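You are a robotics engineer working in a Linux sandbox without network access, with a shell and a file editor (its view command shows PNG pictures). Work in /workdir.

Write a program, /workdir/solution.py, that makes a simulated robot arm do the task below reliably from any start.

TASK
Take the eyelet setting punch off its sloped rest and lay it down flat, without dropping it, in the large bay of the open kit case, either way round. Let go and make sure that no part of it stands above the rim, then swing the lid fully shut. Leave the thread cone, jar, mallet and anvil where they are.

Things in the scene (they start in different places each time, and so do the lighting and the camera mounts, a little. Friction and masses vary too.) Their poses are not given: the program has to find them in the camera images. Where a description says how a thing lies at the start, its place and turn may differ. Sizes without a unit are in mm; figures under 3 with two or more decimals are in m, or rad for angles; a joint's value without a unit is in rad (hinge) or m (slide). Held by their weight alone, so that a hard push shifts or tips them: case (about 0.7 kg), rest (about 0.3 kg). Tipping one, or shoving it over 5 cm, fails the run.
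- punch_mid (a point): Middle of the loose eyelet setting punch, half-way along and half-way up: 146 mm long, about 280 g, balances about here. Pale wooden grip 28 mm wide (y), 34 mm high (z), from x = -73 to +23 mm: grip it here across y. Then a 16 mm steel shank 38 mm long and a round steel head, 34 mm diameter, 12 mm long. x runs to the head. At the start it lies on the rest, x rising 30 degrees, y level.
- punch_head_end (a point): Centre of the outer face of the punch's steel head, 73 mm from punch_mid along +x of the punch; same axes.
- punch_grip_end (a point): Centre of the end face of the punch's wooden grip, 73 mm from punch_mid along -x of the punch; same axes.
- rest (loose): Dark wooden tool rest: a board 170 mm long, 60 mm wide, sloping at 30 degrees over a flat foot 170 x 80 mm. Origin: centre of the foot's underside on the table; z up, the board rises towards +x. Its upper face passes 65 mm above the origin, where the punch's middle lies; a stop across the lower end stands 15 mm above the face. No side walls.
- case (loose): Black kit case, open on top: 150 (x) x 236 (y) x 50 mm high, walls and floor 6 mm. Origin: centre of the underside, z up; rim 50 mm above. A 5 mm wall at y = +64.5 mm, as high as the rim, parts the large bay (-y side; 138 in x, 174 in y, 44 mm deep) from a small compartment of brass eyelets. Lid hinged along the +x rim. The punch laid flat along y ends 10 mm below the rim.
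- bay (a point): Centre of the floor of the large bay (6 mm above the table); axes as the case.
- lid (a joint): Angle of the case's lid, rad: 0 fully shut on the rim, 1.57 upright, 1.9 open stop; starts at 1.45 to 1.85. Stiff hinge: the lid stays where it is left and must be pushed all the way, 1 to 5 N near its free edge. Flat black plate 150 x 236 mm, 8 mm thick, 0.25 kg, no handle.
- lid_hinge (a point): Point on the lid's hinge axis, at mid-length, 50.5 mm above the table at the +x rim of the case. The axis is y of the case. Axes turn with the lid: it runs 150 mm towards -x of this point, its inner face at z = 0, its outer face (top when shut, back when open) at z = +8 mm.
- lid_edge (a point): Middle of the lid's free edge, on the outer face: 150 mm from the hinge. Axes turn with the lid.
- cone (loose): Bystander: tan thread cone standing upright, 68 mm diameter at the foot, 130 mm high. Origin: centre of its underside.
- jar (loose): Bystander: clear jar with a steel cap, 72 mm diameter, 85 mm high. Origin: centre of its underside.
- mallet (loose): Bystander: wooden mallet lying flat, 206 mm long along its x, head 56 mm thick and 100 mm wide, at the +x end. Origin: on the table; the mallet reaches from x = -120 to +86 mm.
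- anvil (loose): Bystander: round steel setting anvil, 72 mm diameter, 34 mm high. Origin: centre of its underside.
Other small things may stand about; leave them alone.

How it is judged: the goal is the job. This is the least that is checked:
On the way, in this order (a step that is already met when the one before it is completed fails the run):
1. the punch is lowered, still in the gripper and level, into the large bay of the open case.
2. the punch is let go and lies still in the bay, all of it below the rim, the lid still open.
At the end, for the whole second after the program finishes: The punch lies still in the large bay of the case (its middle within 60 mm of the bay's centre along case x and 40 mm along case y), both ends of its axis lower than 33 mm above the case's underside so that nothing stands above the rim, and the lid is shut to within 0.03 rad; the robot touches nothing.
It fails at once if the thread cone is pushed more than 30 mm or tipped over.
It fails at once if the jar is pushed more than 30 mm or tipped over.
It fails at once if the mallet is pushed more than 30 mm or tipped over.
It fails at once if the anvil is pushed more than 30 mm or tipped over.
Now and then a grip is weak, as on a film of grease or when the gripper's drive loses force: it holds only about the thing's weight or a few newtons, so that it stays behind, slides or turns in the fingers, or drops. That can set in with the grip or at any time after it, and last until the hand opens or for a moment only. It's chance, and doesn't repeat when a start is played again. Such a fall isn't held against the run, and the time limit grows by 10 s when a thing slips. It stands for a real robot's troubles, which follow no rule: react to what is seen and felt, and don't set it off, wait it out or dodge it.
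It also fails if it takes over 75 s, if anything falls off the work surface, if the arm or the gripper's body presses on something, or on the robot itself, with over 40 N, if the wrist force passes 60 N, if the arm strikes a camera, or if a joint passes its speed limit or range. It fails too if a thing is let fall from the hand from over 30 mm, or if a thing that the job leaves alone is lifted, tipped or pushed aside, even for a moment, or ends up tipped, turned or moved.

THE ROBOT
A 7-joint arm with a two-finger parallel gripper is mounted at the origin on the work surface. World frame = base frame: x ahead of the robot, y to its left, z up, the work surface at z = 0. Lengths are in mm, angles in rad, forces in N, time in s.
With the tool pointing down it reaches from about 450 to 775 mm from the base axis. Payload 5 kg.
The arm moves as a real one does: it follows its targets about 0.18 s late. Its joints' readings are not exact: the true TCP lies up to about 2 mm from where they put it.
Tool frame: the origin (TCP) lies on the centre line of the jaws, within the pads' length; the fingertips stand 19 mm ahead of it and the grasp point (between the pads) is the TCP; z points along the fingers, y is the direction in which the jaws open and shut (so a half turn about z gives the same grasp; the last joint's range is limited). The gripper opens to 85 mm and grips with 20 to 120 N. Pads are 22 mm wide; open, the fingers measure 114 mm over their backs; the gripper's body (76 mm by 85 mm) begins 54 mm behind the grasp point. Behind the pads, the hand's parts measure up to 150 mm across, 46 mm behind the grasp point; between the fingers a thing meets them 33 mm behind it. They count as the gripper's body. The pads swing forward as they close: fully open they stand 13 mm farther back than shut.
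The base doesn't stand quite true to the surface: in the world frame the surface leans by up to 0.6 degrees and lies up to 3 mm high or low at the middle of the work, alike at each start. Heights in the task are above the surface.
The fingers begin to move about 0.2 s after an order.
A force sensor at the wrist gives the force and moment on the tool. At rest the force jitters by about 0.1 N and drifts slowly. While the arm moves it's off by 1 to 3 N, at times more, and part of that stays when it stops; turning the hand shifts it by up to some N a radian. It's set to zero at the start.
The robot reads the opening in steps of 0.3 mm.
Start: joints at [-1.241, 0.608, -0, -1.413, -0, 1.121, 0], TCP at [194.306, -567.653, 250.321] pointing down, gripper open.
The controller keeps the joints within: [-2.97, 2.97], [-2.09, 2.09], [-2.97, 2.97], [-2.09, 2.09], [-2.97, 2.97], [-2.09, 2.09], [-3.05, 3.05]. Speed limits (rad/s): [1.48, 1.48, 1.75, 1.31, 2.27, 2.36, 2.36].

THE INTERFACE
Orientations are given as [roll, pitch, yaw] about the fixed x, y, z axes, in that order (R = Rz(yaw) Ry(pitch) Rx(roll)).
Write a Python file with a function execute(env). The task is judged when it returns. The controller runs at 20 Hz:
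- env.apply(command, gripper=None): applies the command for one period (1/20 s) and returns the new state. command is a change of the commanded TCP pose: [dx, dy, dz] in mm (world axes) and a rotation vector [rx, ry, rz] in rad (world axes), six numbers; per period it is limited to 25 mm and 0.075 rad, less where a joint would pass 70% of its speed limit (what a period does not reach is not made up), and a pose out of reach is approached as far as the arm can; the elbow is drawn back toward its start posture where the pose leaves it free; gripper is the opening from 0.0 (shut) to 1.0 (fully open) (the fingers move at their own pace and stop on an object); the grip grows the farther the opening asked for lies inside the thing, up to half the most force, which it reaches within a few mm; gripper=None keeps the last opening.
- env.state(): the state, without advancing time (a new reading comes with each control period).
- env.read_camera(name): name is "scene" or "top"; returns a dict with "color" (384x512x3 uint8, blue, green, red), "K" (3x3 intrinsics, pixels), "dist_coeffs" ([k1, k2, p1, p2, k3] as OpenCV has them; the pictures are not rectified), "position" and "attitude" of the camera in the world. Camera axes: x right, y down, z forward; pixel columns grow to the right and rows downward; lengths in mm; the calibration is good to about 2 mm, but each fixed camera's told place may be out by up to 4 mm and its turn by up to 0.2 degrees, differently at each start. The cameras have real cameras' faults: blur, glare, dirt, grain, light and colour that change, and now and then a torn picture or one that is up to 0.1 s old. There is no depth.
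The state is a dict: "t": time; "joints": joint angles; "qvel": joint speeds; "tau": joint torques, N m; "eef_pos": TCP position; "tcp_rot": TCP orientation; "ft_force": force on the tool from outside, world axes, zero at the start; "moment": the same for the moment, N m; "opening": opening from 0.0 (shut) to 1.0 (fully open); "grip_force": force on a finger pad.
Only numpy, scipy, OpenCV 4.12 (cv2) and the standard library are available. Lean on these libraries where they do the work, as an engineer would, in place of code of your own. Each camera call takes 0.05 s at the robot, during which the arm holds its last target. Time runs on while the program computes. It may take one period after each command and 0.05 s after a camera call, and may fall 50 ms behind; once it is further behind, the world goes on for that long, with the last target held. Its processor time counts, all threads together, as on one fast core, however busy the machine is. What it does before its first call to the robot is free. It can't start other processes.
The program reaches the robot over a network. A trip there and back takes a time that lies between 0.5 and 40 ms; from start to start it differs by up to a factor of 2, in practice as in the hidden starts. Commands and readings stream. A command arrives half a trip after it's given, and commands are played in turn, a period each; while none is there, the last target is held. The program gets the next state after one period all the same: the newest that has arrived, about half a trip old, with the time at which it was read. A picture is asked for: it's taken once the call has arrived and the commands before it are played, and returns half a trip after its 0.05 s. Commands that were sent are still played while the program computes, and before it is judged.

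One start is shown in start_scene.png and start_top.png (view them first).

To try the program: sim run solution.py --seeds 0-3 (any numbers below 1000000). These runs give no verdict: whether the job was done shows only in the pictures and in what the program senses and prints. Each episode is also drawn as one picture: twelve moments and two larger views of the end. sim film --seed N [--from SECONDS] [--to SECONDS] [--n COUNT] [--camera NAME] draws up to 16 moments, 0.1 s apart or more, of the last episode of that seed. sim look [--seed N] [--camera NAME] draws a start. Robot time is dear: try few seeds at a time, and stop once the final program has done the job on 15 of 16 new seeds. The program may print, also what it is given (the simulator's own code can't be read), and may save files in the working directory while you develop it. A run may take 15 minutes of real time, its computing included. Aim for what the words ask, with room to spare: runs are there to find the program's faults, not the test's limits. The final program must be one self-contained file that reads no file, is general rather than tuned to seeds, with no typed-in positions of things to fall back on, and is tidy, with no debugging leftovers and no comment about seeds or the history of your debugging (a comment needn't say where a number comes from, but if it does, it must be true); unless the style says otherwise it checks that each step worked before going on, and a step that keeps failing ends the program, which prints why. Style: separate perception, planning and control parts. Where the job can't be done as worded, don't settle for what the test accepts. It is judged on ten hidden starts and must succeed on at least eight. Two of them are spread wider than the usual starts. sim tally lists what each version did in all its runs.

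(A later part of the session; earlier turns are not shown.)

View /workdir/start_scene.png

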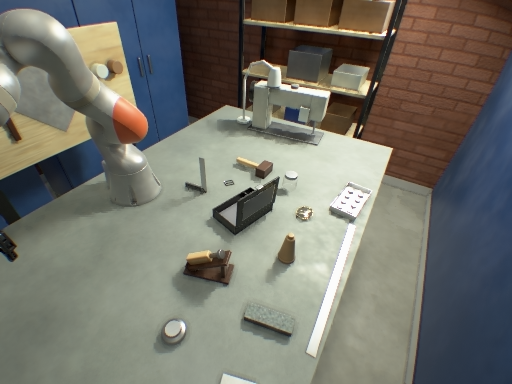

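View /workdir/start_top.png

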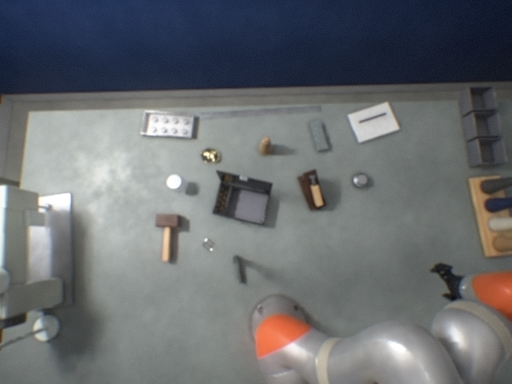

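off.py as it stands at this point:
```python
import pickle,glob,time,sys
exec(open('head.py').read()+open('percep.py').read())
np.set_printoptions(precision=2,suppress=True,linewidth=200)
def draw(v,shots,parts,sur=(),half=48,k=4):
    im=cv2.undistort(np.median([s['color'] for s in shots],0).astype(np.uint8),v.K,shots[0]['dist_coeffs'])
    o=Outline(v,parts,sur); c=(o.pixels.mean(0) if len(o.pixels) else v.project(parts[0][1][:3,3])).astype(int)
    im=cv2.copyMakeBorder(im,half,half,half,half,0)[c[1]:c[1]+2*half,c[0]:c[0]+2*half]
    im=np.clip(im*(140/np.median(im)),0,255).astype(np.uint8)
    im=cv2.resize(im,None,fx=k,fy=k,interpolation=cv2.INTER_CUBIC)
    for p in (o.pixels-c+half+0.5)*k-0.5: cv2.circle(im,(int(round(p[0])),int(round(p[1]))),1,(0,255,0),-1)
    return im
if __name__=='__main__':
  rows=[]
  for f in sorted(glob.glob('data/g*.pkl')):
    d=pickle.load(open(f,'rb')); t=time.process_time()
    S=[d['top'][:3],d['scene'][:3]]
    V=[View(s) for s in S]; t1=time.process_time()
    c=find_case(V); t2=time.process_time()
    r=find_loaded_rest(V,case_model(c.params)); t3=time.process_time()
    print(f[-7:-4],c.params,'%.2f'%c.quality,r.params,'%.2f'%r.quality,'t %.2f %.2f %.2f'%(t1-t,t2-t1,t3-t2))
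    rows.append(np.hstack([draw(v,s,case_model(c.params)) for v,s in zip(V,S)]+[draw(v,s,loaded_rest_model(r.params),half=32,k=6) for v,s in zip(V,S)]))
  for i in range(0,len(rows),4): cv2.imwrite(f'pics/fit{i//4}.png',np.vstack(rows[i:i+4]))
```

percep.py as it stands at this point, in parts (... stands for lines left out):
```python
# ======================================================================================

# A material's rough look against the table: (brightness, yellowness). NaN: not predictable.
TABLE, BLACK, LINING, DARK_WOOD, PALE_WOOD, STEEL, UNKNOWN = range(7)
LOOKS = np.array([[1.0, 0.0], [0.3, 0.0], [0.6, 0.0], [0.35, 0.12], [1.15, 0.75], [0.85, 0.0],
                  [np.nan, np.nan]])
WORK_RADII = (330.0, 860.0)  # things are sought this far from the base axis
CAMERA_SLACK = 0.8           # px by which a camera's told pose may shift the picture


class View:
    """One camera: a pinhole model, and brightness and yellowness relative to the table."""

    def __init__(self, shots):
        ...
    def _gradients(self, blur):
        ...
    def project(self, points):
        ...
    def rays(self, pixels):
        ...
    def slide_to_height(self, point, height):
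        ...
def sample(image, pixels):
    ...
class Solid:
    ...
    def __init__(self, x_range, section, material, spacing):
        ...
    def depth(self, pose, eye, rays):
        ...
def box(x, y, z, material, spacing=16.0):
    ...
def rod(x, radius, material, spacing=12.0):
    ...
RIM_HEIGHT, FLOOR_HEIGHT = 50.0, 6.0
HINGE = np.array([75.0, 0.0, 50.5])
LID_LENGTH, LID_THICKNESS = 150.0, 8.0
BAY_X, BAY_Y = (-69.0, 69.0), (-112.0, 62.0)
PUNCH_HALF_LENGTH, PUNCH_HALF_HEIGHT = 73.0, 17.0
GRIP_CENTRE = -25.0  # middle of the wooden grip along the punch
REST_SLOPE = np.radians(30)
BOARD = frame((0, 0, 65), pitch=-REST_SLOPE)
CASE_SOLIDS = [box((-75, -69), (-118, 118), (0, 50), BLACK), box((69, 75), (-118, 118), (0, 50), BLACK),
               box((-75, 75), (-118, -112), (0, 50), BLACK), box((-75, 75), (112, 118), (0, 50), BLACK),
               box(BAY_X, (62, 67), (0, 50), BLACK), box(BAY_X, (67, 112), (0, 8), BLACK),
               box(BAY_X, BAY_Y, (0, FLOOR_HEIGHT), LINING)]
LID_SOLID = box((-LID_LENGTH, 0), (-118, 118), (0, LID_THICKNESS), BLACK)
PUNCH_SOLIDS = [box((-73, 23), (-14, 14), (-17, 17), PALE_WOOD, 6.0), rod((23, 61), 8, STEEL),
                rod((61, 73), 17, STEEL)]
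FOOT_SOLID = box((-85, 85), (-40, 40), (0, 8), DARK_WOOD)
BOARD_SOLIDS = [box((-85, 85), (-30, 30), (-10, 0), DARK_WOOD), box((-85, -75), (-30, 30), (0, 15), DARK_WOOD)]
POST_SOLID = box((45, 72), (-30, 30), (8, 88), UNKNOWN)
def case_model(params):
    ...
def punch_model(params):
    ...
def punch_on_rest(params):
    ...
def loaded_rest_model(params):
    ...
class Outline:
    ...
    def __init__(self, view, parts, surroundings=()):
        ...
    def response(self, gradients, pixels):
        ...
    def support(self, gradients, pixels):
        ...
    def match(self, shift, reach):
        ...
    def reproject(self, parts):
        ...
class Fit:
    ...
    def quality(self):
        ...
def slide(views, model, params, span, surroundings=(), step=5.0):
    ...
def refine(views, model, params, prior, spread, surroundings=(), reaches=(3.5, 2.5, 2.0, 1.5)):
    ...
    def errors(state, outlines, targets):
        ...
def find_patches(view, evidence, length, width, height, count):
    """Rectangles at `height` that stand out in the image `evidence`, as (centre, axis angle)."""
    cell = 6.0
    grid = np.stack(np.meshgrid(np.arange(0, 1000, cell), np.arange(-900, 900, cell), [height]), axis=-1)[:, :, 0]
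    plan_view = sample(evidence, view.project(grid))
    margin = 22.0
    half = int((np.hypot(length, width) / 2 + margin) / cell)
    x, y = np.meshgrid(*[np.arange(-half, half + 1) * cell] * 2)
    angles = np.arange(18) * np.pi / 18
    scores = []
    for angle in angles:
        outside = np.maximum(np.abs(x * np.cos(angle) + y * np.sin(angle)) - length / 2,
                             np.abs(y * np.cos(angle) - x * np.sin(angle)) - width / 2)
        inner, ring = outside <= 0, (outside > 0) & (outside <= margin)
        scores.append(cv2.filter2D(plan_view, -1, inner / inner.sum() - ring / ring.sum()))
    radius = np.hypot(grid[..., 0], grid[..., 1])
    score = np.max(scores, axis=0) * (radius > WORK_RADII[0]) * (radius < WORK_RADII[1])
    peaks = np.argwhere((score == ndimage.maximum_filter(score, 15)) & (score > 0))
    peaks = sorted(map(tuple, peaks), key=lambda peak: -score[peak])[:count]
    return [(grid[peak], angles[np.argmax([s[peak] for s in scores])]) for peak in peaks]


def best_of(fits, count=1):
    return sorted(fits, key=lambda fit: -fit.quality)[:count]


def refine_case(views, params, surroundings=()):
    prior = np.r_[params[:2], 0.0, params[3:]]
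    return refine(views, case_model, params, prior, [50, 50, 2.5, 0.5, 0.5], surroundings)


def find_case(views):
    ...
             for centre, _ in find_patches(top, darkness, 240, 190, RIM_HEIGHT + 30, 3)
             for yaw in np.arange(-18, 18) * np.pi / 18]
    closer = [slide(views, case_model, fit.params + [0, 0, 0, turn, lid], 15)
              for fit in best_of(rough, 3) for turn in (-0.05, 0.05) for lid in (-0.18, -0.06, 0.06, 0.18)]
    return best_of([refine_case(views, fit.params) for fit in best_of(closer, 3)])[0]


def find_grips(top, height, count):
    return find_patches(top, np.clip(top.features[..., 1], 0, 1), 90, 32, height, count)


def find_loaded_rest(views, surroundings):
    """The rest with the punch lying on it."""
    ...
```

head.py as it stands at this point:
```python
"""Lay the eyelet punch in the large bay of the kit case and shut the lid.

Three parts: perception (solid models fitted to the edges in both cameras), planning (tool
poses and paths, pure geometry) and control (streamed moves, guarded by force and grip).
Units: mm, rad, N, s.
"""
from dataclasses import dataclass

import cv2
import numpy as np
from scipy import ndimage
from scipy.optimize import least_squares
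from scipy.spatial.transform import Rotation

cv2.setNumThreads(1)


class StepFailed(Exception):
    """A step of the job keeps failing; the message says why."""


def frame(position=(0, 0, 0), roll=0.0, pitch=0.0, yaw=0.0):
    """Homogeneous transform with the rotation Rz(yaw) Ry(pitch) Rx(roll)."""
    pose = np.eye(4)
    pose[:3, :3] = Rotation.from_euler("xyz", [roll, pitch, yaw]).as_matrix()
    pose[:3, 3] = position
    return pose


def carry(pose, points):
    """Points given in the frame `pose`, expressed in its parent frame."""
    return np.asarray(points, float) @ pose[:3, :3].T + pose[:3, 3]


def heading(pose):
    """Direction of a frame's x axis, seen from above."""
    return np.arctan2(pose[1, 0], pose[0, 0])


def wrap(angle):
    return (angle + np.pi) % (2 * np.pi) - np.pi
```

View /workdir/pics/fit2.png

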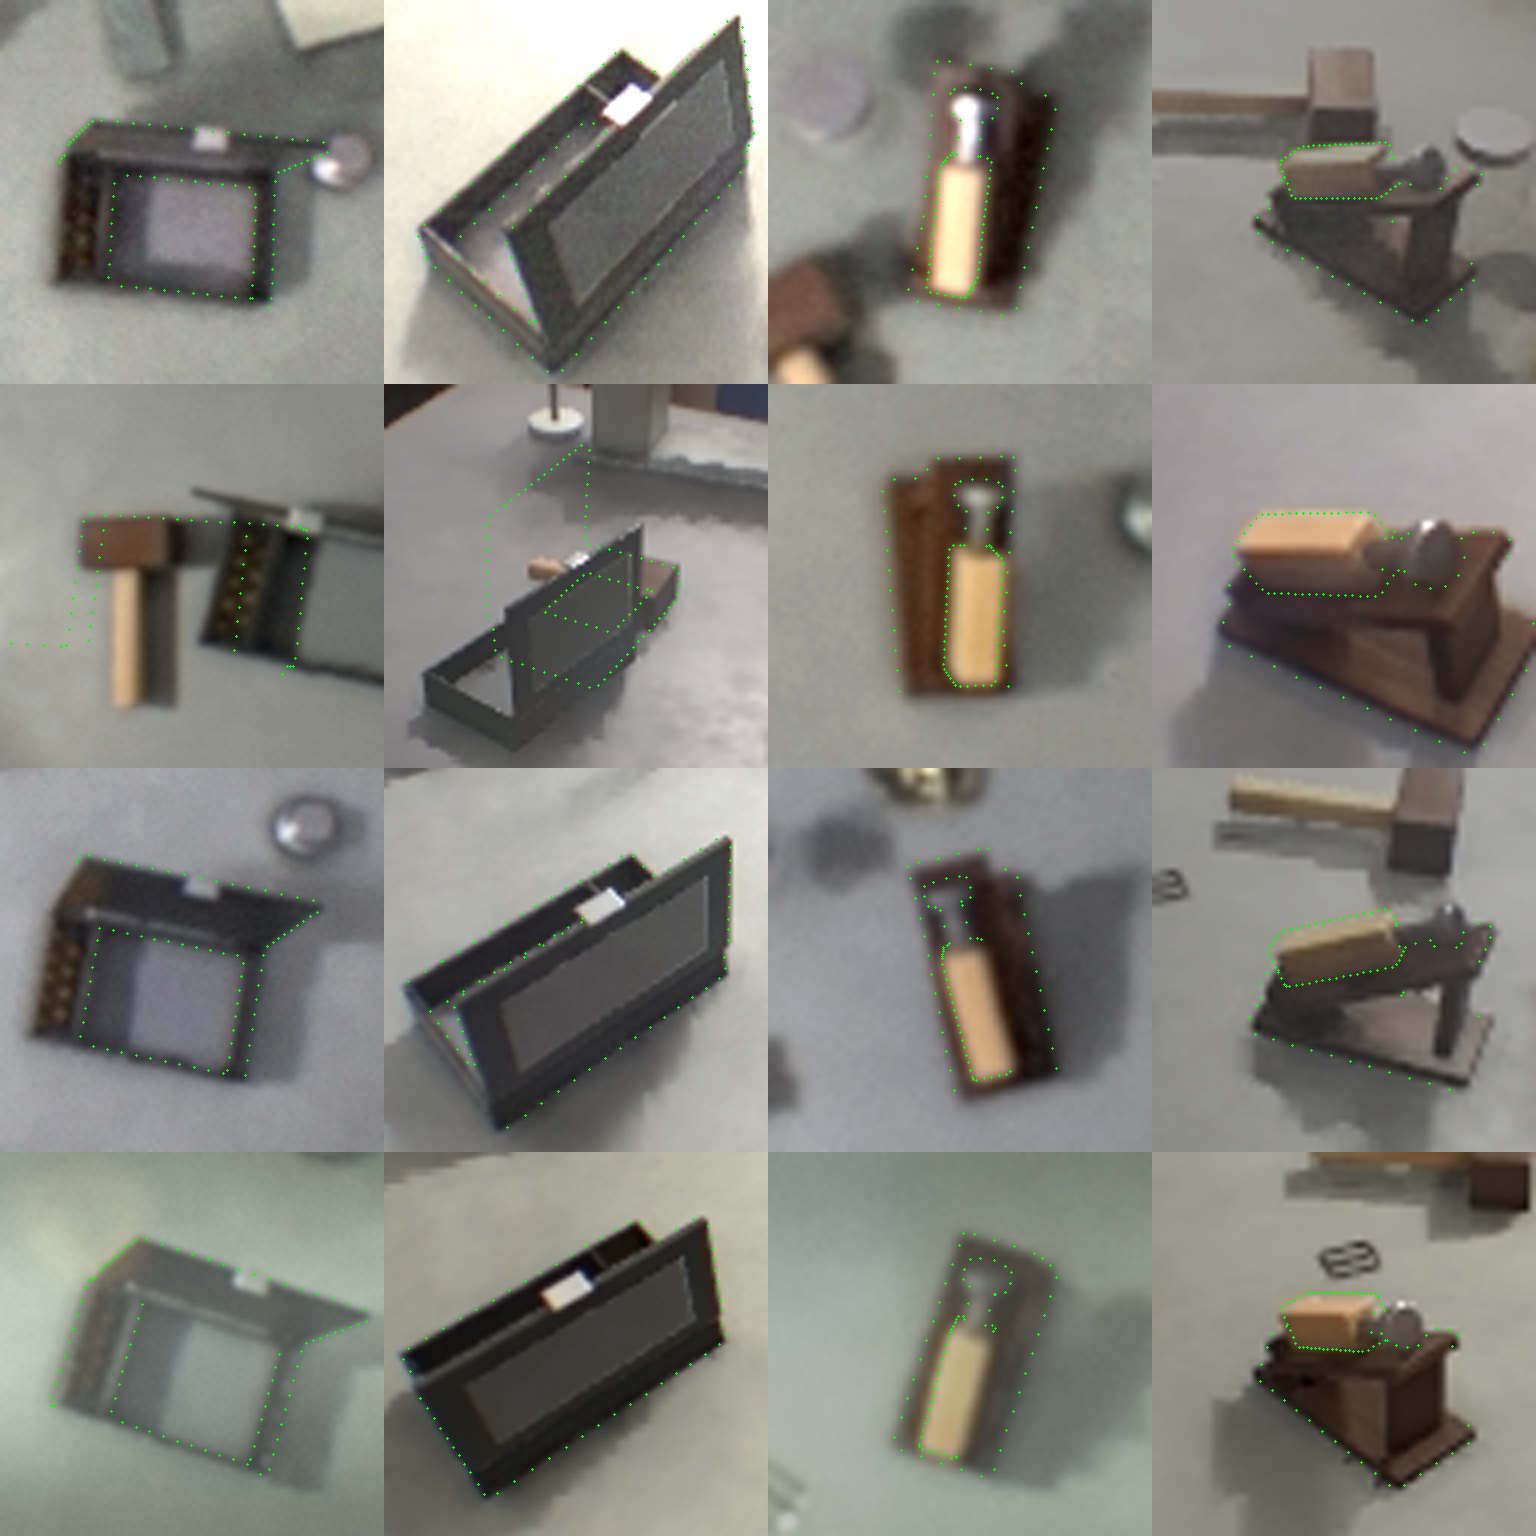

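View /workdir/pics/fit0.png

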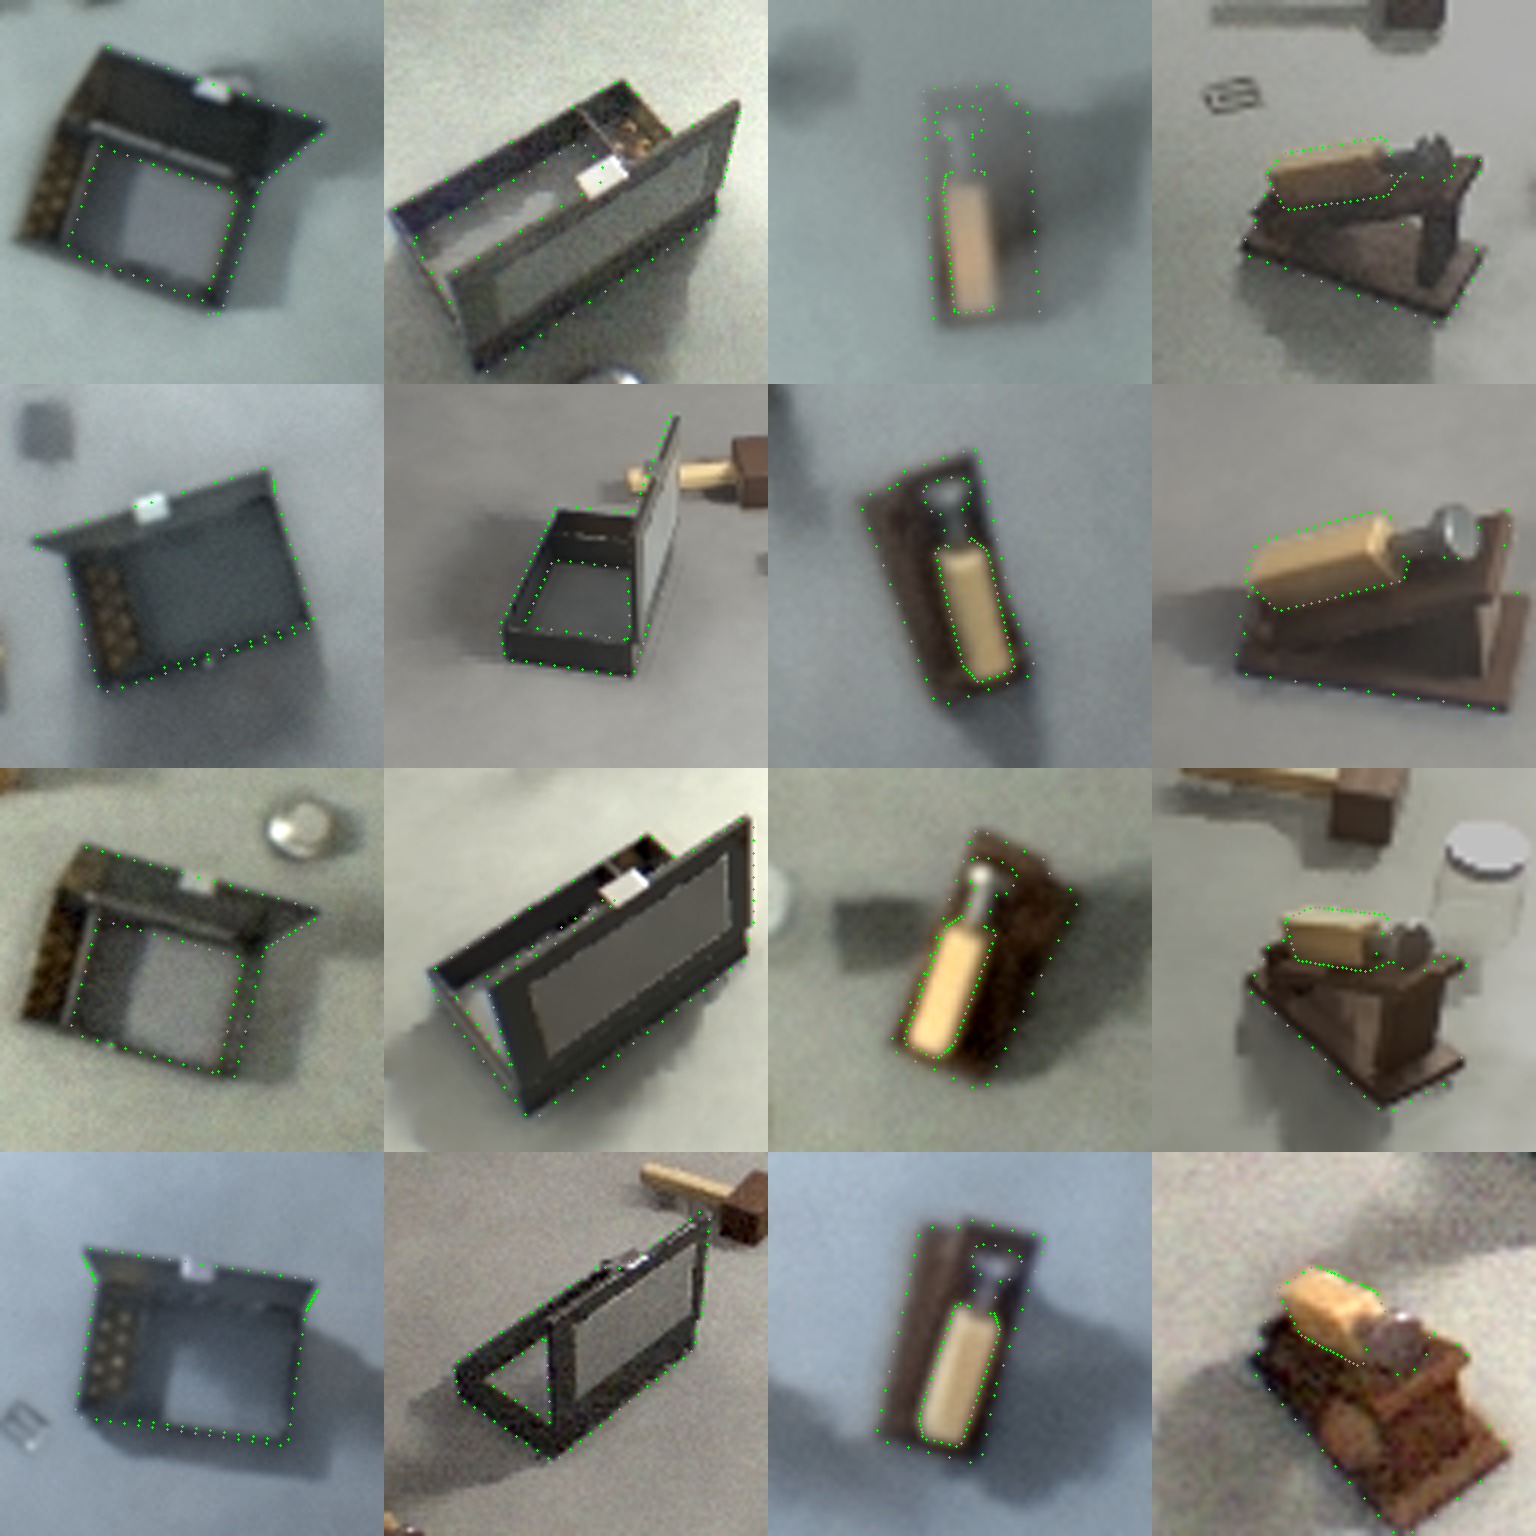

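```bash
cd /workdir; python3 - <<'E'
s=open('percep.py').read()
a=s.index('def refine_case'); b=s.index('def find_grips')
s=s[:a]+'''def refine_case(views, params):
    prior = np.r_[params[:2], 0.0, params[3:]]
    return refine(views, case_model, params, prior, [50, 50, 2.5, 0.5, 0.5])


def find_case(views):
    """The open case, anywhere in reach: dark patches are tried until one fits. views: (top, scene)."""
    features = views[0].features
    darkness = np.clip(1 - features[..., 0] - 3 * np.maximum(features[..., 1], 0), 0, 0.5)
    patches = [centre[:2] for centre, _ in find_patches(views[0], darkness, 240, 190, RIM_HEIGHT, 4)]
    beside = [centre + offset for centre in patches[:2] for offset in ([0, 130], [0, -130])]
    fits = []
    for centre in patches[:2] + beside + patches[2:]:
        rough = [slide(views, case_model, [*centre, 0, yaw, 1.65], 88, step=8.0)
                 for yaw in np.arange(-18, 18) * np.pi / 18]
        closer = [slide(views, case_model, fit.params + [0, 0, 0, turn, lid], 15)
                  for fit in best_of(rough, 2) for turn in (-0.05, 0.05) for lid in (-0.18, -0.06, 0.06, 0.18)]
        fits += [refine_case(views, fit.params) for fit in best_of(closer, 2)]
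        if best_of(fits)[0].quality > GOOD_FIT:
            break
    return best_of(fits)[0]


def track_case(views, params):
    """The case near where it last stood, with the lid at any angle."""
    rough = [slide(views, case_model, np.r_[params[:4], lid], 30) for lid in np.r_[params[4], np.linspace(0, 1.9, 14)]]
    return best_of([refine_case(views, fit.params) for fit in best_of(rough, 2)])[0]


'''+s[b:]
s=s.replace("CAMERA_SLACK = 0.8 ","GOOD_FIT, FAIR_FIT = 0.6, 0.47  # shares of a model's outline found in the pictures\nCAMERA_SLACK = 0.8 ")
s=s.replace("np.arange(0, 1000, cell)","np.arange(60, 1000, cell)").replace("(radius < WORK_RADII[1])","(radius < WORK_RADII[1]) * (grid[..., 0] > 200)")
s+='''

def level_punch_model(params):
    """params: x, y, z, pitch, yaw; the punch's y axis is level."""
    return punch_model(np.r_[params[:3], 0.0, params[3:]])
'''
open('percep.py','w').write(s)
E
OMP_NUM_THREADS=1 python3 off.py
cat > sq.py <<'E'
from off import *
d=pickle.load(open('data/g00.pkl','rb')); v=View(d['scene'][:3])
im=d['scene'][0]['color']
cv2.imwrite('pics/a.png',cv2.resize(im[130:230,150:280],None,fx=8,fy=8,interpolation=cv2.INTER_CUBIC))
for z in (0,100,130,160): print(z,(v.project(np.array([310.,150,z]))-[150,130])*8)
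E
python3 sq.py
```

View /workdir/pics/a.png

```text
g00 [ 522.94 -263.48   -0.36   -0.33    1.79] 0.75 [547.25 189.08   0.46   0.08   0.86   5.02  -0.01] 0.59 t 0.23 0.88 0.60
g01 [379.99 210.17  -1.9    0.31   1.57] 0.81 [ 560.51 -143.26   -1.9     0.35    1.19    3.09    0.01] 0.85 t 0.19 0.89 0.60
g02 [ 474.29 -194.85   -0.22   -0.27    1.64] 0.71 [602.67 256.63   0.14   5.84   0.49   3.71  -0.02] 0.72 t 0.16 0.90 0.63
g03 [419.97 112.82  -1.46  -0.15   1.62] 0.77 [ 448.38 -225.66   -0.61    6.04    1.04    3.16   -0.  ] 0.87 t 0.16 0.86 0.65
g04 [548.65 234.94  -1.3    0.06   1.61] 0.78 [ 514.55 -171.82   -0.26    5.93   -2.19    0.1     0.  ] 0.79 t 0.16 0.90 0.64
g05 [ 523.49 -269.96   -0.68   -0.29    1.63] 0.76 [620.09 195.92   0.15  -0.2   -1.26   4.02  -0.01] 0.74 t 0.18 0.93 0.61
g06 [441.76 346.51  -0.06   0.18   1.45] 0.76 [ 596.62 -290.59    0.15    6.21   -0.36    1.43    0.  ] 0.82 t 0.15 0.82 0.57
g07 [ 599.24 -264.81   -1.34    0.21    1.52] 0.85 [539.39 245.85  -1.32   0.27  -0.72   1.37  -0.  ] 0.86 t 0.16 0.89 0.62
g08 [ 591.4  -250.59   -0.53   -0.08    1.47] 0.73 [565.63 325.6    0.24  -0.14  -1.34  -0.91  -0.03] 0.66 t 0.16 0.85 0.57
g09 [370.8  307.36  -0.68  -0.19   1.57] 0.72 [ 550.85 -248.77    0.29    0.07   -0.79   -0.49    0.01] 0.74 t 0.15 0.88 0.58
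g10 [ 449.12 -231.4    -1.17   -0.24    1.68] 0.73 [590.69 248.56  -0.53   0.18  -1.26   4.68  -0.  ] 0.72 t 0.15 0.82 0.53
g11 [ 343.51 -277.64   -1.8    -0.32    1.72] 0.77 [452.54 149.11  -0.84   5.97   1.64   2.19   0.01] 0.77 t 0.15 0.82 0.64
g12 [406.09 213.3   -2.85  -0.22   1.5 ] 0.81 [ 535.82 -287.98   -1.89    6.19   -1.32   -4.82   -0.01] 0.78 t 0.15 0.88 0.66
g13 [417.   138.06  -1.92  -0.16   1.57] 0.84 [ 537.75 -286.69   -0.74    5.92   -0.47   -1.73    0.01] 0.84 t 0.16 0.87 0.61
0 [483.55 499.14]
100 [470.34 368.07]
130 [466.09 325.92]
160 [461.69 282.35]
```

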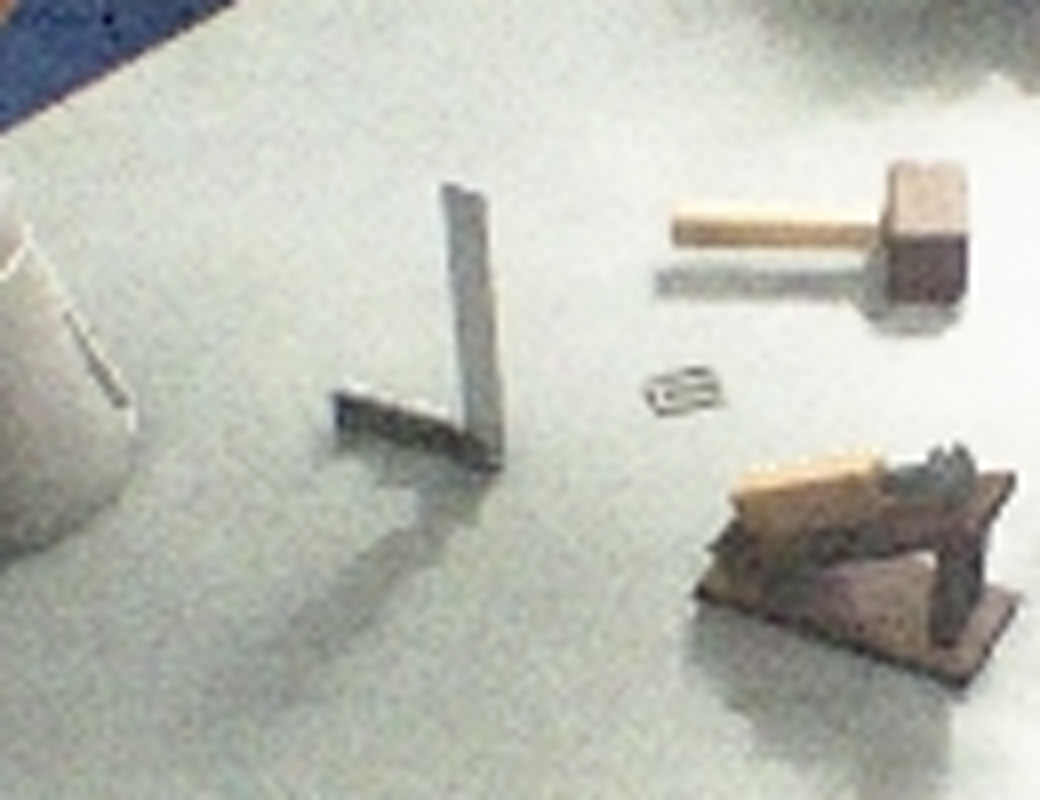

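```bash
cd /workdir; cat > plan.py <<'E'


# ======================================================================================
# Planning
# ======================================================================================

SHOULDER_HEIGHT, UPPER_ARM, FOREARM, WRIST_TO_TCP = 360.0, 420.0, 400.0, 280.3
JOINT_SPEEDS = np.array([1.48, 1.48, 1.75, 1.31, 2.27, 2.36, 2.36])
FULL_OPENING, GRIP_WIDTH = 85.0, 28.0
TRAVEL_HEIGHT = 265.0          # empty hand: fingertips well above the open lid
CARRY_HEIGHTS = (185.0, 255.0)  # with the punch: above the bystanders, or above the lid as well
GRASP_RISE = 10.0              # TCP above the punch's axis, so the fingertips stay off its support
DOWN = frame(roll=np.pi)
HALF_TURN = frame(yaw=np.pi)
TABLE_PART = (box((-2000, 2000), (-2000, 2000), (-100, 0), TABLE, spacing=4000), np.eye(4))


def at_height(pose, height):
    moved = pose.copy()
    moved[2, 3] = height
    return moved


def joints_for(tool):
    """Joint angles for a tool pose, with the elbow up in the vertical plane."""
    x, y, z = carry(tool, (0, 0, -WRIST_TO_TCP)) - (0, 0, SHOULDER_HEIGHT)
    bend = np.arccos(np.clip((x * x + y * y + z * z - UPPER_ARM ** 2 - FOREARM ** 2) / (2 * UPPER_ARM * FOREARM), -1, 1))
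    base = np.arctan2(y, x)
    shoulder = np.arctan2(np.hypot(x, y), z) - np.arctan2(FOREARM * np.sin(bend), UPPER_ARM + FOREARM * np.cos(bend))
    wrist = frame(pitch=shoulder + bend, yaw=base).T @ tool @ HALF_TURN
    return np.array([base, shoulder, 0.0, -bend, np.arctan2(wrist[1, 2], wrist[0, 2]),
                     np.arccos(np.clip(wrist[2, 2], -1, 1)), np.arctan2(wrist[2, 1], -wrist[2, 0])])


def arm_frames(joints):
    """Frames of the elbow, the wrist and the tool."""
    elbow = frame((0, 0, SHOULDER_HEIGHT), pitch=joints[1], yaw=joints[0]) @ frame((0, 0, UPPER_ARM), yaw=joints[2])
    wrist = elbow @ frame(pitch=-joints[3]) @ frame((0, 0, FOREARM), pitch=joints[5], yaw=joints[4])
    return elbow, wrist, wrist @ frame((0, 0, WRIST_TO_TCP), yaw=joints[6] + np.pi)


def reach_margin(tool):
    """Angle to spare before a joint limit, a stretched elbow or a straight wrist."""
    q = joints_for(tool)
    return min(2.09 + q[3], -q[3] - 0.25, q[5] - 0.2, 2.09 - q[5], 2.0 - abs(q[4]), 2.95 - abs(q[6]))


def line_path(start, end, count=12):
    turn = Rotation.from_matrix(end[:3, :3] @ start[:3, :3].T).as_rotvec()
    path = []
    for share in np.linspace(0, 1, count):
        pose = frame(start[:3, 3] + share * (end[:3, 3] - start[:3, 3]))
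        pose[:3, :3] = Rotation.from_rotvec(share * turn).as_matrix() @ start[:3, :3]
        path.append(pose)
    return path


def swing_path(start, end, count=16):
    """A path that is straight in the joints, except that its height changes evenly."""
    joints = np.linspace(joints_for(start), joints_for(end), count)
    return [at_height(arm_frames(q)[2], z) for q, z in zip(joints, np.linspace(start[2, 3], end[2, 3], count))]


def fingertip_reach(opening):
    """How far the fingertips stand ahead of the TCP; they swing back as they open."""
    return 19.0 - 13.0 * (opening / FULL_OPENING) ** 2.5


def hand_points(opening):
    """Points on the surface of the fingers, the gripper's body and the wrist, in the tool frame."""
    tip, half = fingertip_reach(opening), opening / 2
    profile = np.array([(11, half + 1, tip), (11, half + 14.5, tip), (11, half + 15, tip - 32),
                        (14, half + 32, tip - 50), (14, 68, -85)])
    side = np.vstack([np.linspace(a, b, 5) for a, b in zip(profile, profile[1:])]
                     + [[(38, y, z) for y in (0, 15, 30) for z in (-54, -90, -130)], [(19, 42, -54), (19, 10, -33)]])
    turn = np.arange(16) * np.pi / 8
    rings = [np.c_[radius * np.cos(turn), radius * np.sin(turn), np.full(16, z)]
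             for radius, z in ((52, -155), (55, -180), (55, -205), (70, -240))]
    return np.vstack([side * (sx, sy, 1) for sx in (-1, 0, 1) for sy in (-1, 1)] + rings)


def clearance(points, poses, obstacles):
    """Least distance from `points`, moved through `poses`, to the obstacles (negative inside)."""
    world = np.vstack([carry(pose, points) for pose in poses])
    return min(((solid.normals @ pose[:3, :3].T) @ (world - pose[:3, 3]).T - solid.offsets[:, None]).max(axis=0).min()
               for solid, pose in obstacles)


@dataclass
class Placement:
    """Tool poses that take the punch, level, down into the bay."""
    entry: np.ndarray   # at carrying height, in front of the lid
    hover: np.ndarray   # just above the rim
    seated: np.ndarray  # the punch on the floor of the bay
    score: float


@dataclass
class Grasp:
    tool: np.ndarray
    in_hand: np.ndarray  # the punch in the tool frame
    opening: float
    score: float

    @property
    def approach(self):
        return self.tool @ frame((0, 0, -55))


def level_pose(tool, in_hand, height):
    """The tool pose that holds the punch level at `height`, above where it is now."""
    punch = tool @ in_hand
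    return at_height(frame(punch[:3, 3], yaw=heading(punch)) @ np.linalg.inv(in_hand), height)


def plan_placement(case, in_hand):
    """The way round and the spot across the bay that leave the arm and the hand most room."""
    parts, case_pose = case_model(case), frame(case[:3], yaw=case[3])
    hand, options = hand_points(GRIP_WIDTH + 14), []
    for yaw in (np.pi / 2, -np.pi / 2):
        for across, front in ((-14, 35), (-14, 15), (-4, 10), (6, 5)):
            punch = frame((across, np.mean(BAY_Y), FLOOR_HEIGHT + PUNCH_HALF_HEIGHT), yaw=yaw)
            seated = case_pose @ punch @ np.linalg.inv(in_hand)
            hover = frame((0, 0, 66)) @ seated
            entry = at_height(frame(-front * case_pose[:3, 0]) @ seated, CARRY_HEIGHTS[0])
            reach = min(map(reach_margin, (entry, hover, seated)))
            room = clearance(hand, line_path(entry, hover, 4) + [seated], parts[-1:])
            walls = clearance(hand, [seated], parts[:5])
            score = min(reach / 0.1, room / 10, walls / 4, 1.0) + 0.002 * min(room, 30)
            options.append(Placement(entry, hover, seated, score - 0.01 * abs(joints_for(seated)[6])))
    return max(options, key=lambda option: option.score)


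def plan_grasp(punch, case, obstacles):
    """Grip across the wood near the balance point, leaning the hand as the arm's reach requires."""
    options = []
    for along, opening in ((-3, 70), (-3, 46), (-22, 56), (-22, 44), (-45, 44)):
        hands = [hand_points(opening), hand_points(GRIP_WIDTH)]
        for lean in np.radians([15, 10, 20, 5, 25, 0, 30, -10, -20]):
            hold = frame((along, 0, GRASP_RISE), pitch=lean) @ DOWN
            grasp = Grasp(punch @ hold, np.linalg.inv(hold), opening, 0.0)
            room = min(clearance(hands[0], line_path(grasp.approach, grasp.tool, 3), obstacles),
                       clearance(hands[1], [grasp.tool], obstacles))
            for way in (hold, hold @ HALF_TURN):
                grasp = Grasp(punch @ way, np.linalg.inv(way), opening, 0.0)
                reach = min(map(reach_margin, (grasp.tool, grasp.approach,
                                               level_pose(grasp.tool, grasp.in_hand, CARRY_HEIGHTS[0]))))
                grasp.score = (min(reach / 0.1, room / 4, 1.0) - 0.2 * abs(lean - 0.2) - 0.004 * abs(along)
                               + 0.002 * (opening - 70) - 0.01 * abs(joints_for(grasp.tool)[6]))
                options.append(grasp)
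        if max(option.score for option in options) > 0.88:
            break
    best, best_score = None, -np.inf
    for grasp in sorted(options, key=lambda option: -option.score)[:14]:
        if grasp.score > best_score:
            score = grasp.score + min(plan_placement(case, grasp.in_hand).score - 1.0, 0.0)
            best, best_score = (grasp, score) if score > best_score else (best, best_score)
    if best.score < -0.6 or reach_margin(best.tool) < -0.02:
        raise StepFailed("the punch lies where the hand cannot grip it")
    return best


def plan_carry(tool, in_hand, placement, case):
    """Paths that lift the punch, level it and swing it to the bay, as low as is clear of the lid."""
    load = np.vstack([hand_points(GRIP_WIDTH)] + [carry(in_hand, solid.points) for solid in PUNCH_SOLIDS])
    for height in CARRY_HEIGHTS:
        lifted = at_height(tool, min(tool[2, 3] + 55, height))
        level = level_pose(tool, in_hand, height)
        swing = swing_path(level, at_height(placement.entry, height))
        if clearance(load, swing[:-1], case_model(case)[-1:]) > min(20, clearance(load, swing[-1:], case_model(case)[-1:])):
            break
    return line_path(tool, lifted, 6) + line_path(lifted, level, 8)[1:], swing


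def lid_push_pose(case, angle, lean, gap=0.0):
    """Shut fingertips `gap` off the lid's outer face, near its free edge, with the lid at `angle`."""
    radius = 122.0 + 5.0 * angle  # slipping towards the hinge presses the case onto the table
    standoff = LID_THICKNESS + gap + 11.0 * abs(np.sin(angle - lean))
    standoff += (LID_LENGTH - radius) * max(-np.cos(angle - lean), 0.0)  # the edge meets the fingers' side
    tip = carry(frame(HINGE, pitch=angle), (-radius, 0, standoff))
    return frame(case[:3], yaw=case[3]) @ frame(tip, pitch=lean) @ DOWN @ frame((0, 0, -fingertip_reach(0)))


def plan_lid_push(case):
    """The arc that swings the lid nearly shut, and the pose that presses it home."""
    def comfortable_lean(angle, gap):
        return max(np.radians(np.arange(-20, 31, 2.5)),
                   key=lambda lean: min(reach_margin(lid_push_pose(case, angle, lean, gap)), 0.2) - 0.1 * abs(lean))

    start, end, gap = case[4], min(0.14, case[4]), 22.0
    first, last = comfortable_lean(start, gap), comfortable_lean(0.0, 0.0)
    arc = [lid_push_pose(case, angle, lean)
           for angle, lean in zip(np.linspace(start, end, 20), np.linspace(first, last, 20))]
    return [lid_push_pose(case, start, first, gap)] + arc, lid_push_pose(case, 0.0, last)


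def plan_lookout(tool, eyes, targets):
    """The nearest pose in which the arm hides none of the targets from either camera."""
    sight = np.vstack([np.linspace(target, eye, 30) for eye in eyes for target in targets])
    joints = joints_for(tool)

    def lookout(azimuth):
        return frame((480 * np.cos(azimuth), 480 * np.sin(azimuth), TRAVEL_HEIGHT + 20), yaw=azimuth - 0.5 * joints[6]) @ DOWN

    def merit(azimuth):
        corners = [(0, 0, SHOULDER_HEIGHT)] + [f[:3, 3] for f in arm_frames(joints_for(lookout(azimuth)))]
        arm = np.vstack([np.linspace(a, b, 8) for a, b in zip(corners, corners[1:])])
        return min(np.linalg.norm(arm[:, None] - sight, axis=2).min(), 130) - 10 * abs(azimuth - joints[0])

    return lookout(max(np.arange(-1.3, 1.5, 0.1), key=merit))
E
cat > ctrl.py <<'E'


# ======================================================================================
# Control
# ======================================================================================

PERIOD = 0.05
RAMP_TIME = 0.35      # time to reach full speed
TURN_SPEED = 1.2      # rad/s
JOINT_SHARE = 0.55    # of the joints' speed limits
BUMP_FORCE = 18.0     # ends any move that should be free of contact
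TOUCH_FORCE = 7.0     # above the force sensor's errors in slow moves


class Slipped(Exception):
    """The punch has left the fingers, or never came along."""


class Arm:
    """Streams smooth tool paths to the robot and watches the wrist force and the grip."""

    def __init__(self, env):
        self.env = env
        self.state = env.state()
        self.target = self.pose
        self.grip = 1.0
        self.holding = False

    @property
    def pose(self):
        return frame(self.state["eef_pos"], *self.state["tcp_rot"])

    @property
    def force(self):
        return np.array(self.state["ft_force"])

    @property
    def opening(self):
        return self.state["opening"] * FULL_OPENING

    def step(self, pose):
        turn = Rotation.from_matrix(pose[:3, :3] @ self.target[:3, :3].T).as_rotvec()
        self.state = self.env.apply(np.r_[pose[:3, 3] - self.target[:3, 3], turn], self.grip)
        self.target = pose

    def wait(self, seconds):
        for _ in range(round(seconds / PERIOD)):
            self.step(self.target)

    def settle(self):
        """Wait for the arm to stand still in free space, and take over any offset from its target."""
        self.wait(0.2)
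        for _ in range(20):
            if np.abs(self.state["qvel"]).max() < 0.015:
                break
            self.wait(PERIOD)
        if np.linalg.norm(self.pose[:3, 3] - self.target[:3, 3]) > 2.0:
            self.target = self.pose

    def follow(self, path, speed, stop=None):
        """Run along a list of poses. Returns True if `stop()` ended the move early."""
        positions = np.array([pose[:3, 3] for pose in path])
        rotations = Rotation.from_matrix([pose[:3, :3] for pose in path])
        joint_steps = np.abs(wrap(np.diff([joints_for(pose) for pose in path], axis=0)))
        durations = np.max([np.linalg.norm(np.diff(positions, axis=0), axis=1) / speed,
                            (rotations[1:] * rotations[:-1].inv()).magnitude() / TURN_SPEED,
                            (joint_steps / (JOINT_SHARE * JOINT_SPEEDS)).max(axis=1)], axis=0)
        knots = np.r_[0.0, np.cumsum(durations + 1e-6)]
        ramp = np.hanning(round(RAMP_TIME / PERIOD) + 2)[1:-1]
        pace = np.convolve(np.ones(int(knots[-1] / PERIOD) + 1), ramp)
        times = np.minimum(np.cumsum(pace) / pace.sum(), 1.0) * knots[-1]
        poses = np.tile(np.eye(4), (len(times), 1, 1))
        poses[:, :3, 3] = interp1d(knots, positions, axis=0)(times)
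        poses[:, :3, :3] = Slerp(knots, rotations)(times).as_matrix()
        for pose in poses:
            self.step(pose)
            if self.holding and self.opening < 10.0:
                self.holding = False
                raise Slipped
            if stop and stop():
                return True
        return False

    def move(self, path, speed):
        """A move through free space; a collision is backed away from and ends the job."""
        start = self.force
        if self.follow(path, speed, lambda: np.linalg.norm(self.force - start) > BUMP_FORCE):
            self.relieve()
            raise Bumped

    def move_to(self, pose, speed):
        self.move(line_path(self.target, pose), speed)

    def probe(self, pose, speed, limit):
        """Move towards `pose` until the force against the motion has grown by `limit`."""
        direction = pose[:3, 3] - self.target[:3, 3]
        direction /= np.linalg.norm(direction)
        start = self.force
        touched = self.follow(line_path(self.target, pose), speed, lambda: (start - self.force) @ direction > limit)
        if touched:
            self.relieve()
        return touched

    def relieve(self):
        """Draw the target back to where the arm stands, so that it presses no further."""
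        for pose in line_path(self.target, self.pose, 2 + int(np.linalg.norm((self.pose - self.target)[:3, 3]) / 12))[1:]:
            self.step(pose)

    def set_opening(self, opening):
        self.grip = opening / FULL_OPENING

    def wait_for_fingers(self):
        self.wait(0.35)
        for _ in range(20):
            before = self.opening
            self.wait(0.1)
            if abs(self.opening - before) < 0.4:
                break

    def look(self, shots=3):
        """Views of the top and the scene camera; the median of the shots drops torn ones."""
        views = [View([self.env.read_camera(name) for _ in range(shots)]) for name in ("top", "scene")]
        self.state = self.env.state()
        return views


class Bumped(Exception):
    pass


def execute(env):
    arm = Arm(env)
    log = lambda *a: print("%.2f" % arm.state["t"], *a)
    np.set_printoptions(precision=2, suppress=True, linewidth=200)
    views = arm.look()
    fit = find_case(views); case = fit.params
    rest = find_loaded_rest(views, case_model(case))
    log(case, fit.quality, rest.params, rest.quality)
    obstacles = case_model(case) + loaded_rest_model(rest.params)[3:] + [TABLE_PART]
    grasp = plan_grasp(punch_on_rest(rest.params), case, obstacles)
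    placement = plan_placement(case, grasp.in_hand)
    arm.set_opening(grasp.opening)
    arm.wait(0.05); log('planned', grasp.score, placement.score)
    arm.move(swing_path(arm.target, at_height(grasp.approach, TRAVEL_HEIGHT)), 450)
    arm.move_to(grasp.approach, 250)
    arm.settle(); log('approach', (arm.pose - grasp.approach)[:3, 3])
    log(arm.probe(grasp.tool, 60, 8))
    arm.set_opening(0); arm.wait_for_fingers(); log('grip', arm.opening, arm.state['grip_force'], arm.force)
    arm.holding = True
    lift, swing = plan_carry(arm.target, grasp.in_hand, placement, case)
    arm.move(lift, 150); arm.settle(); log('lifted', arm.force); arm.look()
    arm.move(swing, 350); arm.settle(); log('entry', arm.force); arm.look()
    arm.move_to(placement.hover, 150); arm.settle(); log('hover', arm.force, (arm.pose - placement.hover)[:3, 3]); arm.look()
    t = arm.probe(frame((0, 0, 12)) @ placement.seated, 35, TOUCH_FORCE)
    if not t: t = arm.probe(frame((0, 0, -9)) @ placement.seated, 14, TOUCH_FORCE)
    log('touch', t, (arm.pose - placement.seated)[:3, 3], arm.force)
    arm.holding = False
    arm.set_opening(42); arm.wait_for_fingers(); log('released', arm.opening)
    arm.move(line_path(arm.target, placement.hover) + line_path(placement.hover, placement.entry)[1:] + line_path(placement.entry, at_height(placement.entry, TRAVEL_HEIGHT))[1:], 250)
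    arm.set_opening(0)
    eyes = [v.eye for v in views]
    targets = carry(frame(case[:3], yaw=case[3]), [(0, -110, 50), (0, 110, 50), (75, 0, 200), (-75, 0, 0)])
    arm.move(swing_path(arm.target, plan_lookout(arm.target, eyes, targets)), 450); arm.settle()
    views = arm.look(); fit = track_case(views, case); case = fit.params; log('case', case, fit.quality)
    arc, home = plan_lid_push(case)
    arm.move(swing_path(arm.target, at_height(arc[0], TRAVEL_HEIGHT)), 450)
    arm.move_to(arc[0], 150); arm.settle(); log('behind lid', arm.force)
    arm.move(arc, 70); log('arc', arm.force)
    t = arm.probe(frame((0, 0, -10)) @ home, 15, 9); log('home', t, (arm.pose - home)[:3, 3], arm.force)
    arm.wait(0.2)
    arm.follow(line_path(arm.target, at_height(arm.target, TRAVEL_HEIGHT)), 250)
    arm.move(swing_path(arm.target, plan_lookout(arm.target, eyes, targets)), 450); arm.settle()
    views = arm.look(); fit = track_case(views, case); case = fit.params; log('case', case, fit.quality)
E
sed -i 's/^from scipy.spatial.transform import Rotation/from scipy.spatial.transform import Rotation, Slerp/; s/^from scipy.optimize/from scipy.interpolate import interp1d\nfrom scipy.optimize/' head.py
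cat > rec.py <<'E'


_execute = execute
class _Rec:
    def __init__(s, env): s.env=env; s.states=[]; s.shots=[]
    def state(s): return s.env.state()
    def apply(s,c,g=None):
        st=s.env.apply(c,g); s.states.append((np.array(c),g,st)); return st
    def read_camera(s,n):
        r=s.env.read_camera(n); s.shots.append((n,s.env.state(),r)); return r
def execute(env):
    import pickle, traceback
    r=_Rec(env)
    try: _execute(r)
    except Exception: traceback.print_exc(file=__import__('sys').stdout)
    name='/workdir/data/r_%d_%d.pkl'%tuple(r.shots[0][2]['position'][:2]*10)
    pickle.dump((r.states,r.shots),open(name,'wb')); print(name)
E
cat > build.sh <<'E'
cat head.py percep.py plan.py ctrl.py > solution.py; cat solution.py rec.py > dev.py
E
sh build.sh; cat > tp.py <<'E'
from solution import *
import time
np.set_printoptions(precision=2,suppress=True,linewidth=200)
q=np.array([-1.241,0.608,0,-1.413,0,1.121,0]); T=arm_frames(q)[2]; print(T[:3,3],Rotation.from_matrix(T[:3,:3]).as_euler('xyz'),joints_for(T))
q=np.array([.3,0.608,0,-1.413,.5,1.121,-2]); print(joints_for(arm_frames(q)[2]))
L=[([523,-263,0,-.33,1.79],[547,189,0,.08]),([380,210,0,.31,1.57],[560,-143,0,.35]),([474,-195,0,-.27,1.64],[602,256,0,-.44]),([420,113,0,-.15,1.62],[448,-225,0,-.24]),([442,346,0,.18,1.45],[596,-290,0,-.07]),([599,-265,0,.21,1.52],[539,246,0,.27]),([343,-277,0,-.32,1.72],[452,149,0,-.31]),([400,100,0,.2,1.45],[420,-180,0,-.4]),([650,-280,0,-.3,1.85],[640,330,0,-.4])]
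for c,r in L:
    c=np.array(c,float); r=np.r_[r,0,0,0]; t=time.process_time()
    g=plan_grasp(punch_on_rest(r),c,case_model(c)+loaded_rest_model(r)[3:]+[TABLE_PART]); p=plan_placement(c,g.in_hand)
    lift,sw=plan_carry(g.tool,g.in_hand,p,c); arc,home=plan_lid_push(c)
    print('%.2f %.2f lean %.0f op %d'%(g.score,p.score,np.degrees(np.arcsin(-g.in_hand[2,0])),g.opening),'h',sw[0][2,3],carry(np.linalg.inv(frame(c[:3],yaw=c[3])),p.entry[:3,3]),joints_for(g.tool),joints_for(p.seated),np.array([min(map(reach_margin,x)) for x in (lift,sw,arc,[home],[at_height(p.entry,265)],[at_height(arc[0],265)],[at_height(home,265)],[at_height(g.approach,265)])]),'%.2f'%(time.process_time()-t))
E
OMP_NUM_THREADS=1 python3 tp.py
```

```text
[ 194.29 -567.61  250.37] [ 3.14  0.   -1.24] [-1.24  0.61  0.   -1.41 -0.    1.12 -0.  ]
[ 0.3   0.61  0.   -1.41  0.5   1.12 -2.  ]
0.97 1.05 lean 15 op 70 h 185.0 [-49. -22. 185.] [ 0.38  0.68  0.   -1.85 -0.21  0.36  0.49] [-0.63  0.93  0.   -1.52  0.35  0.8   1.01] [0.16 0.47 0.39 0.38 0.54 0.55 0.48 0.29] 0.15
0.95 1.01 lean 20 op 70 h 255.0 [-14. -28. 185.] [-0.32  0.72  0.   -1.75  0.21  0.54 -0.84] [ 0.66  0.76  0.   -1.97 -0.59  0.61 -0.7 ] [0.34 0.16 0.21 0.23 0.17 0.52 0.31 0.41] 0.27
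0.97 1.04 lean 10 op 70 h 255.0 [-49. -22. 185.] [ 0.55  0.84  0.   -1.55 -0.51  0.62  1.39] [-0.53  0.81  0.   -1.79  0.3   0.61  1.06] [0.42 0.28 0.24 0.23 0.3  0.84 0.34 0.59] 0.16
0.94 1.04 lean 25 op 70 h 255.0 [-29. -28. 185.] [-0.49  0.62  0.   -1.95  0.04  0.49 -0.28] [ 0.45  0.8   0.   -1.91 -0.53  0.76 -0.52] [0.14 0.19 0.2  0.22 0.2  0.52 0.3  0.24] 0.16
0.92 0.53 lean 30 op 70 h 255.0 [-49. -28. 185.] [-0.46  0.92  0.   -1.32 -0.    0.9  -0.39] [ 0.84  1.01  0.   -1.44 -0.47  1.08 -0.61] [0.1  0.1  0.33 0.32 0.59 0.86 0.43 0.86] 0.44
0.97 1.02 lean 15 op 70 h 255.0 [-49. -22. 185.] [ 0.46  0.7   0.   -1.81 -0.13  0.37  0.3 ] [-0.54  1.13  0.   -1.07  0.21  1.13  0.72] [0.17 0.64 0.54 0.63 0.64 0.46 0.76 0.33] 0.15
0.92 1.05 lean 30 op 70 h 255.0 [-49. -22. 185.] [ 0.34  0.62  0.   -1.94 -0.    0.58  0.65] [-0.99  0.87  0.   -1.78  0.52  0.9   0.49] [0.15 0.26 0.2  0.2  0.27 0.59 0.29 0.26] 0.16
0.75 0.08 lean 30 op 70 h 185.0 [-29. -22. 185.] [-0.41  0.59  0.   -2.01 -0.    0.55 -0.01] [-0.15  0.79  0.   -2.03  0.83  0.69  0.48] [0.08 0.01 0.17 0.2  0.07 0.4  0.28 0.19] 0.44
0.97 1.05 lean 10 op 70 h 185.0 [-49. -22. 185.] [ 0.61  0.96  0.   -1.29 -0.44  0.75  1.31] [-0.51  1.13  0.   -1.06  0.2   1.    1.25] [0.55 0.58 0.26 0.72 0.79 0.1  0.84 0.83] 0.15
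```

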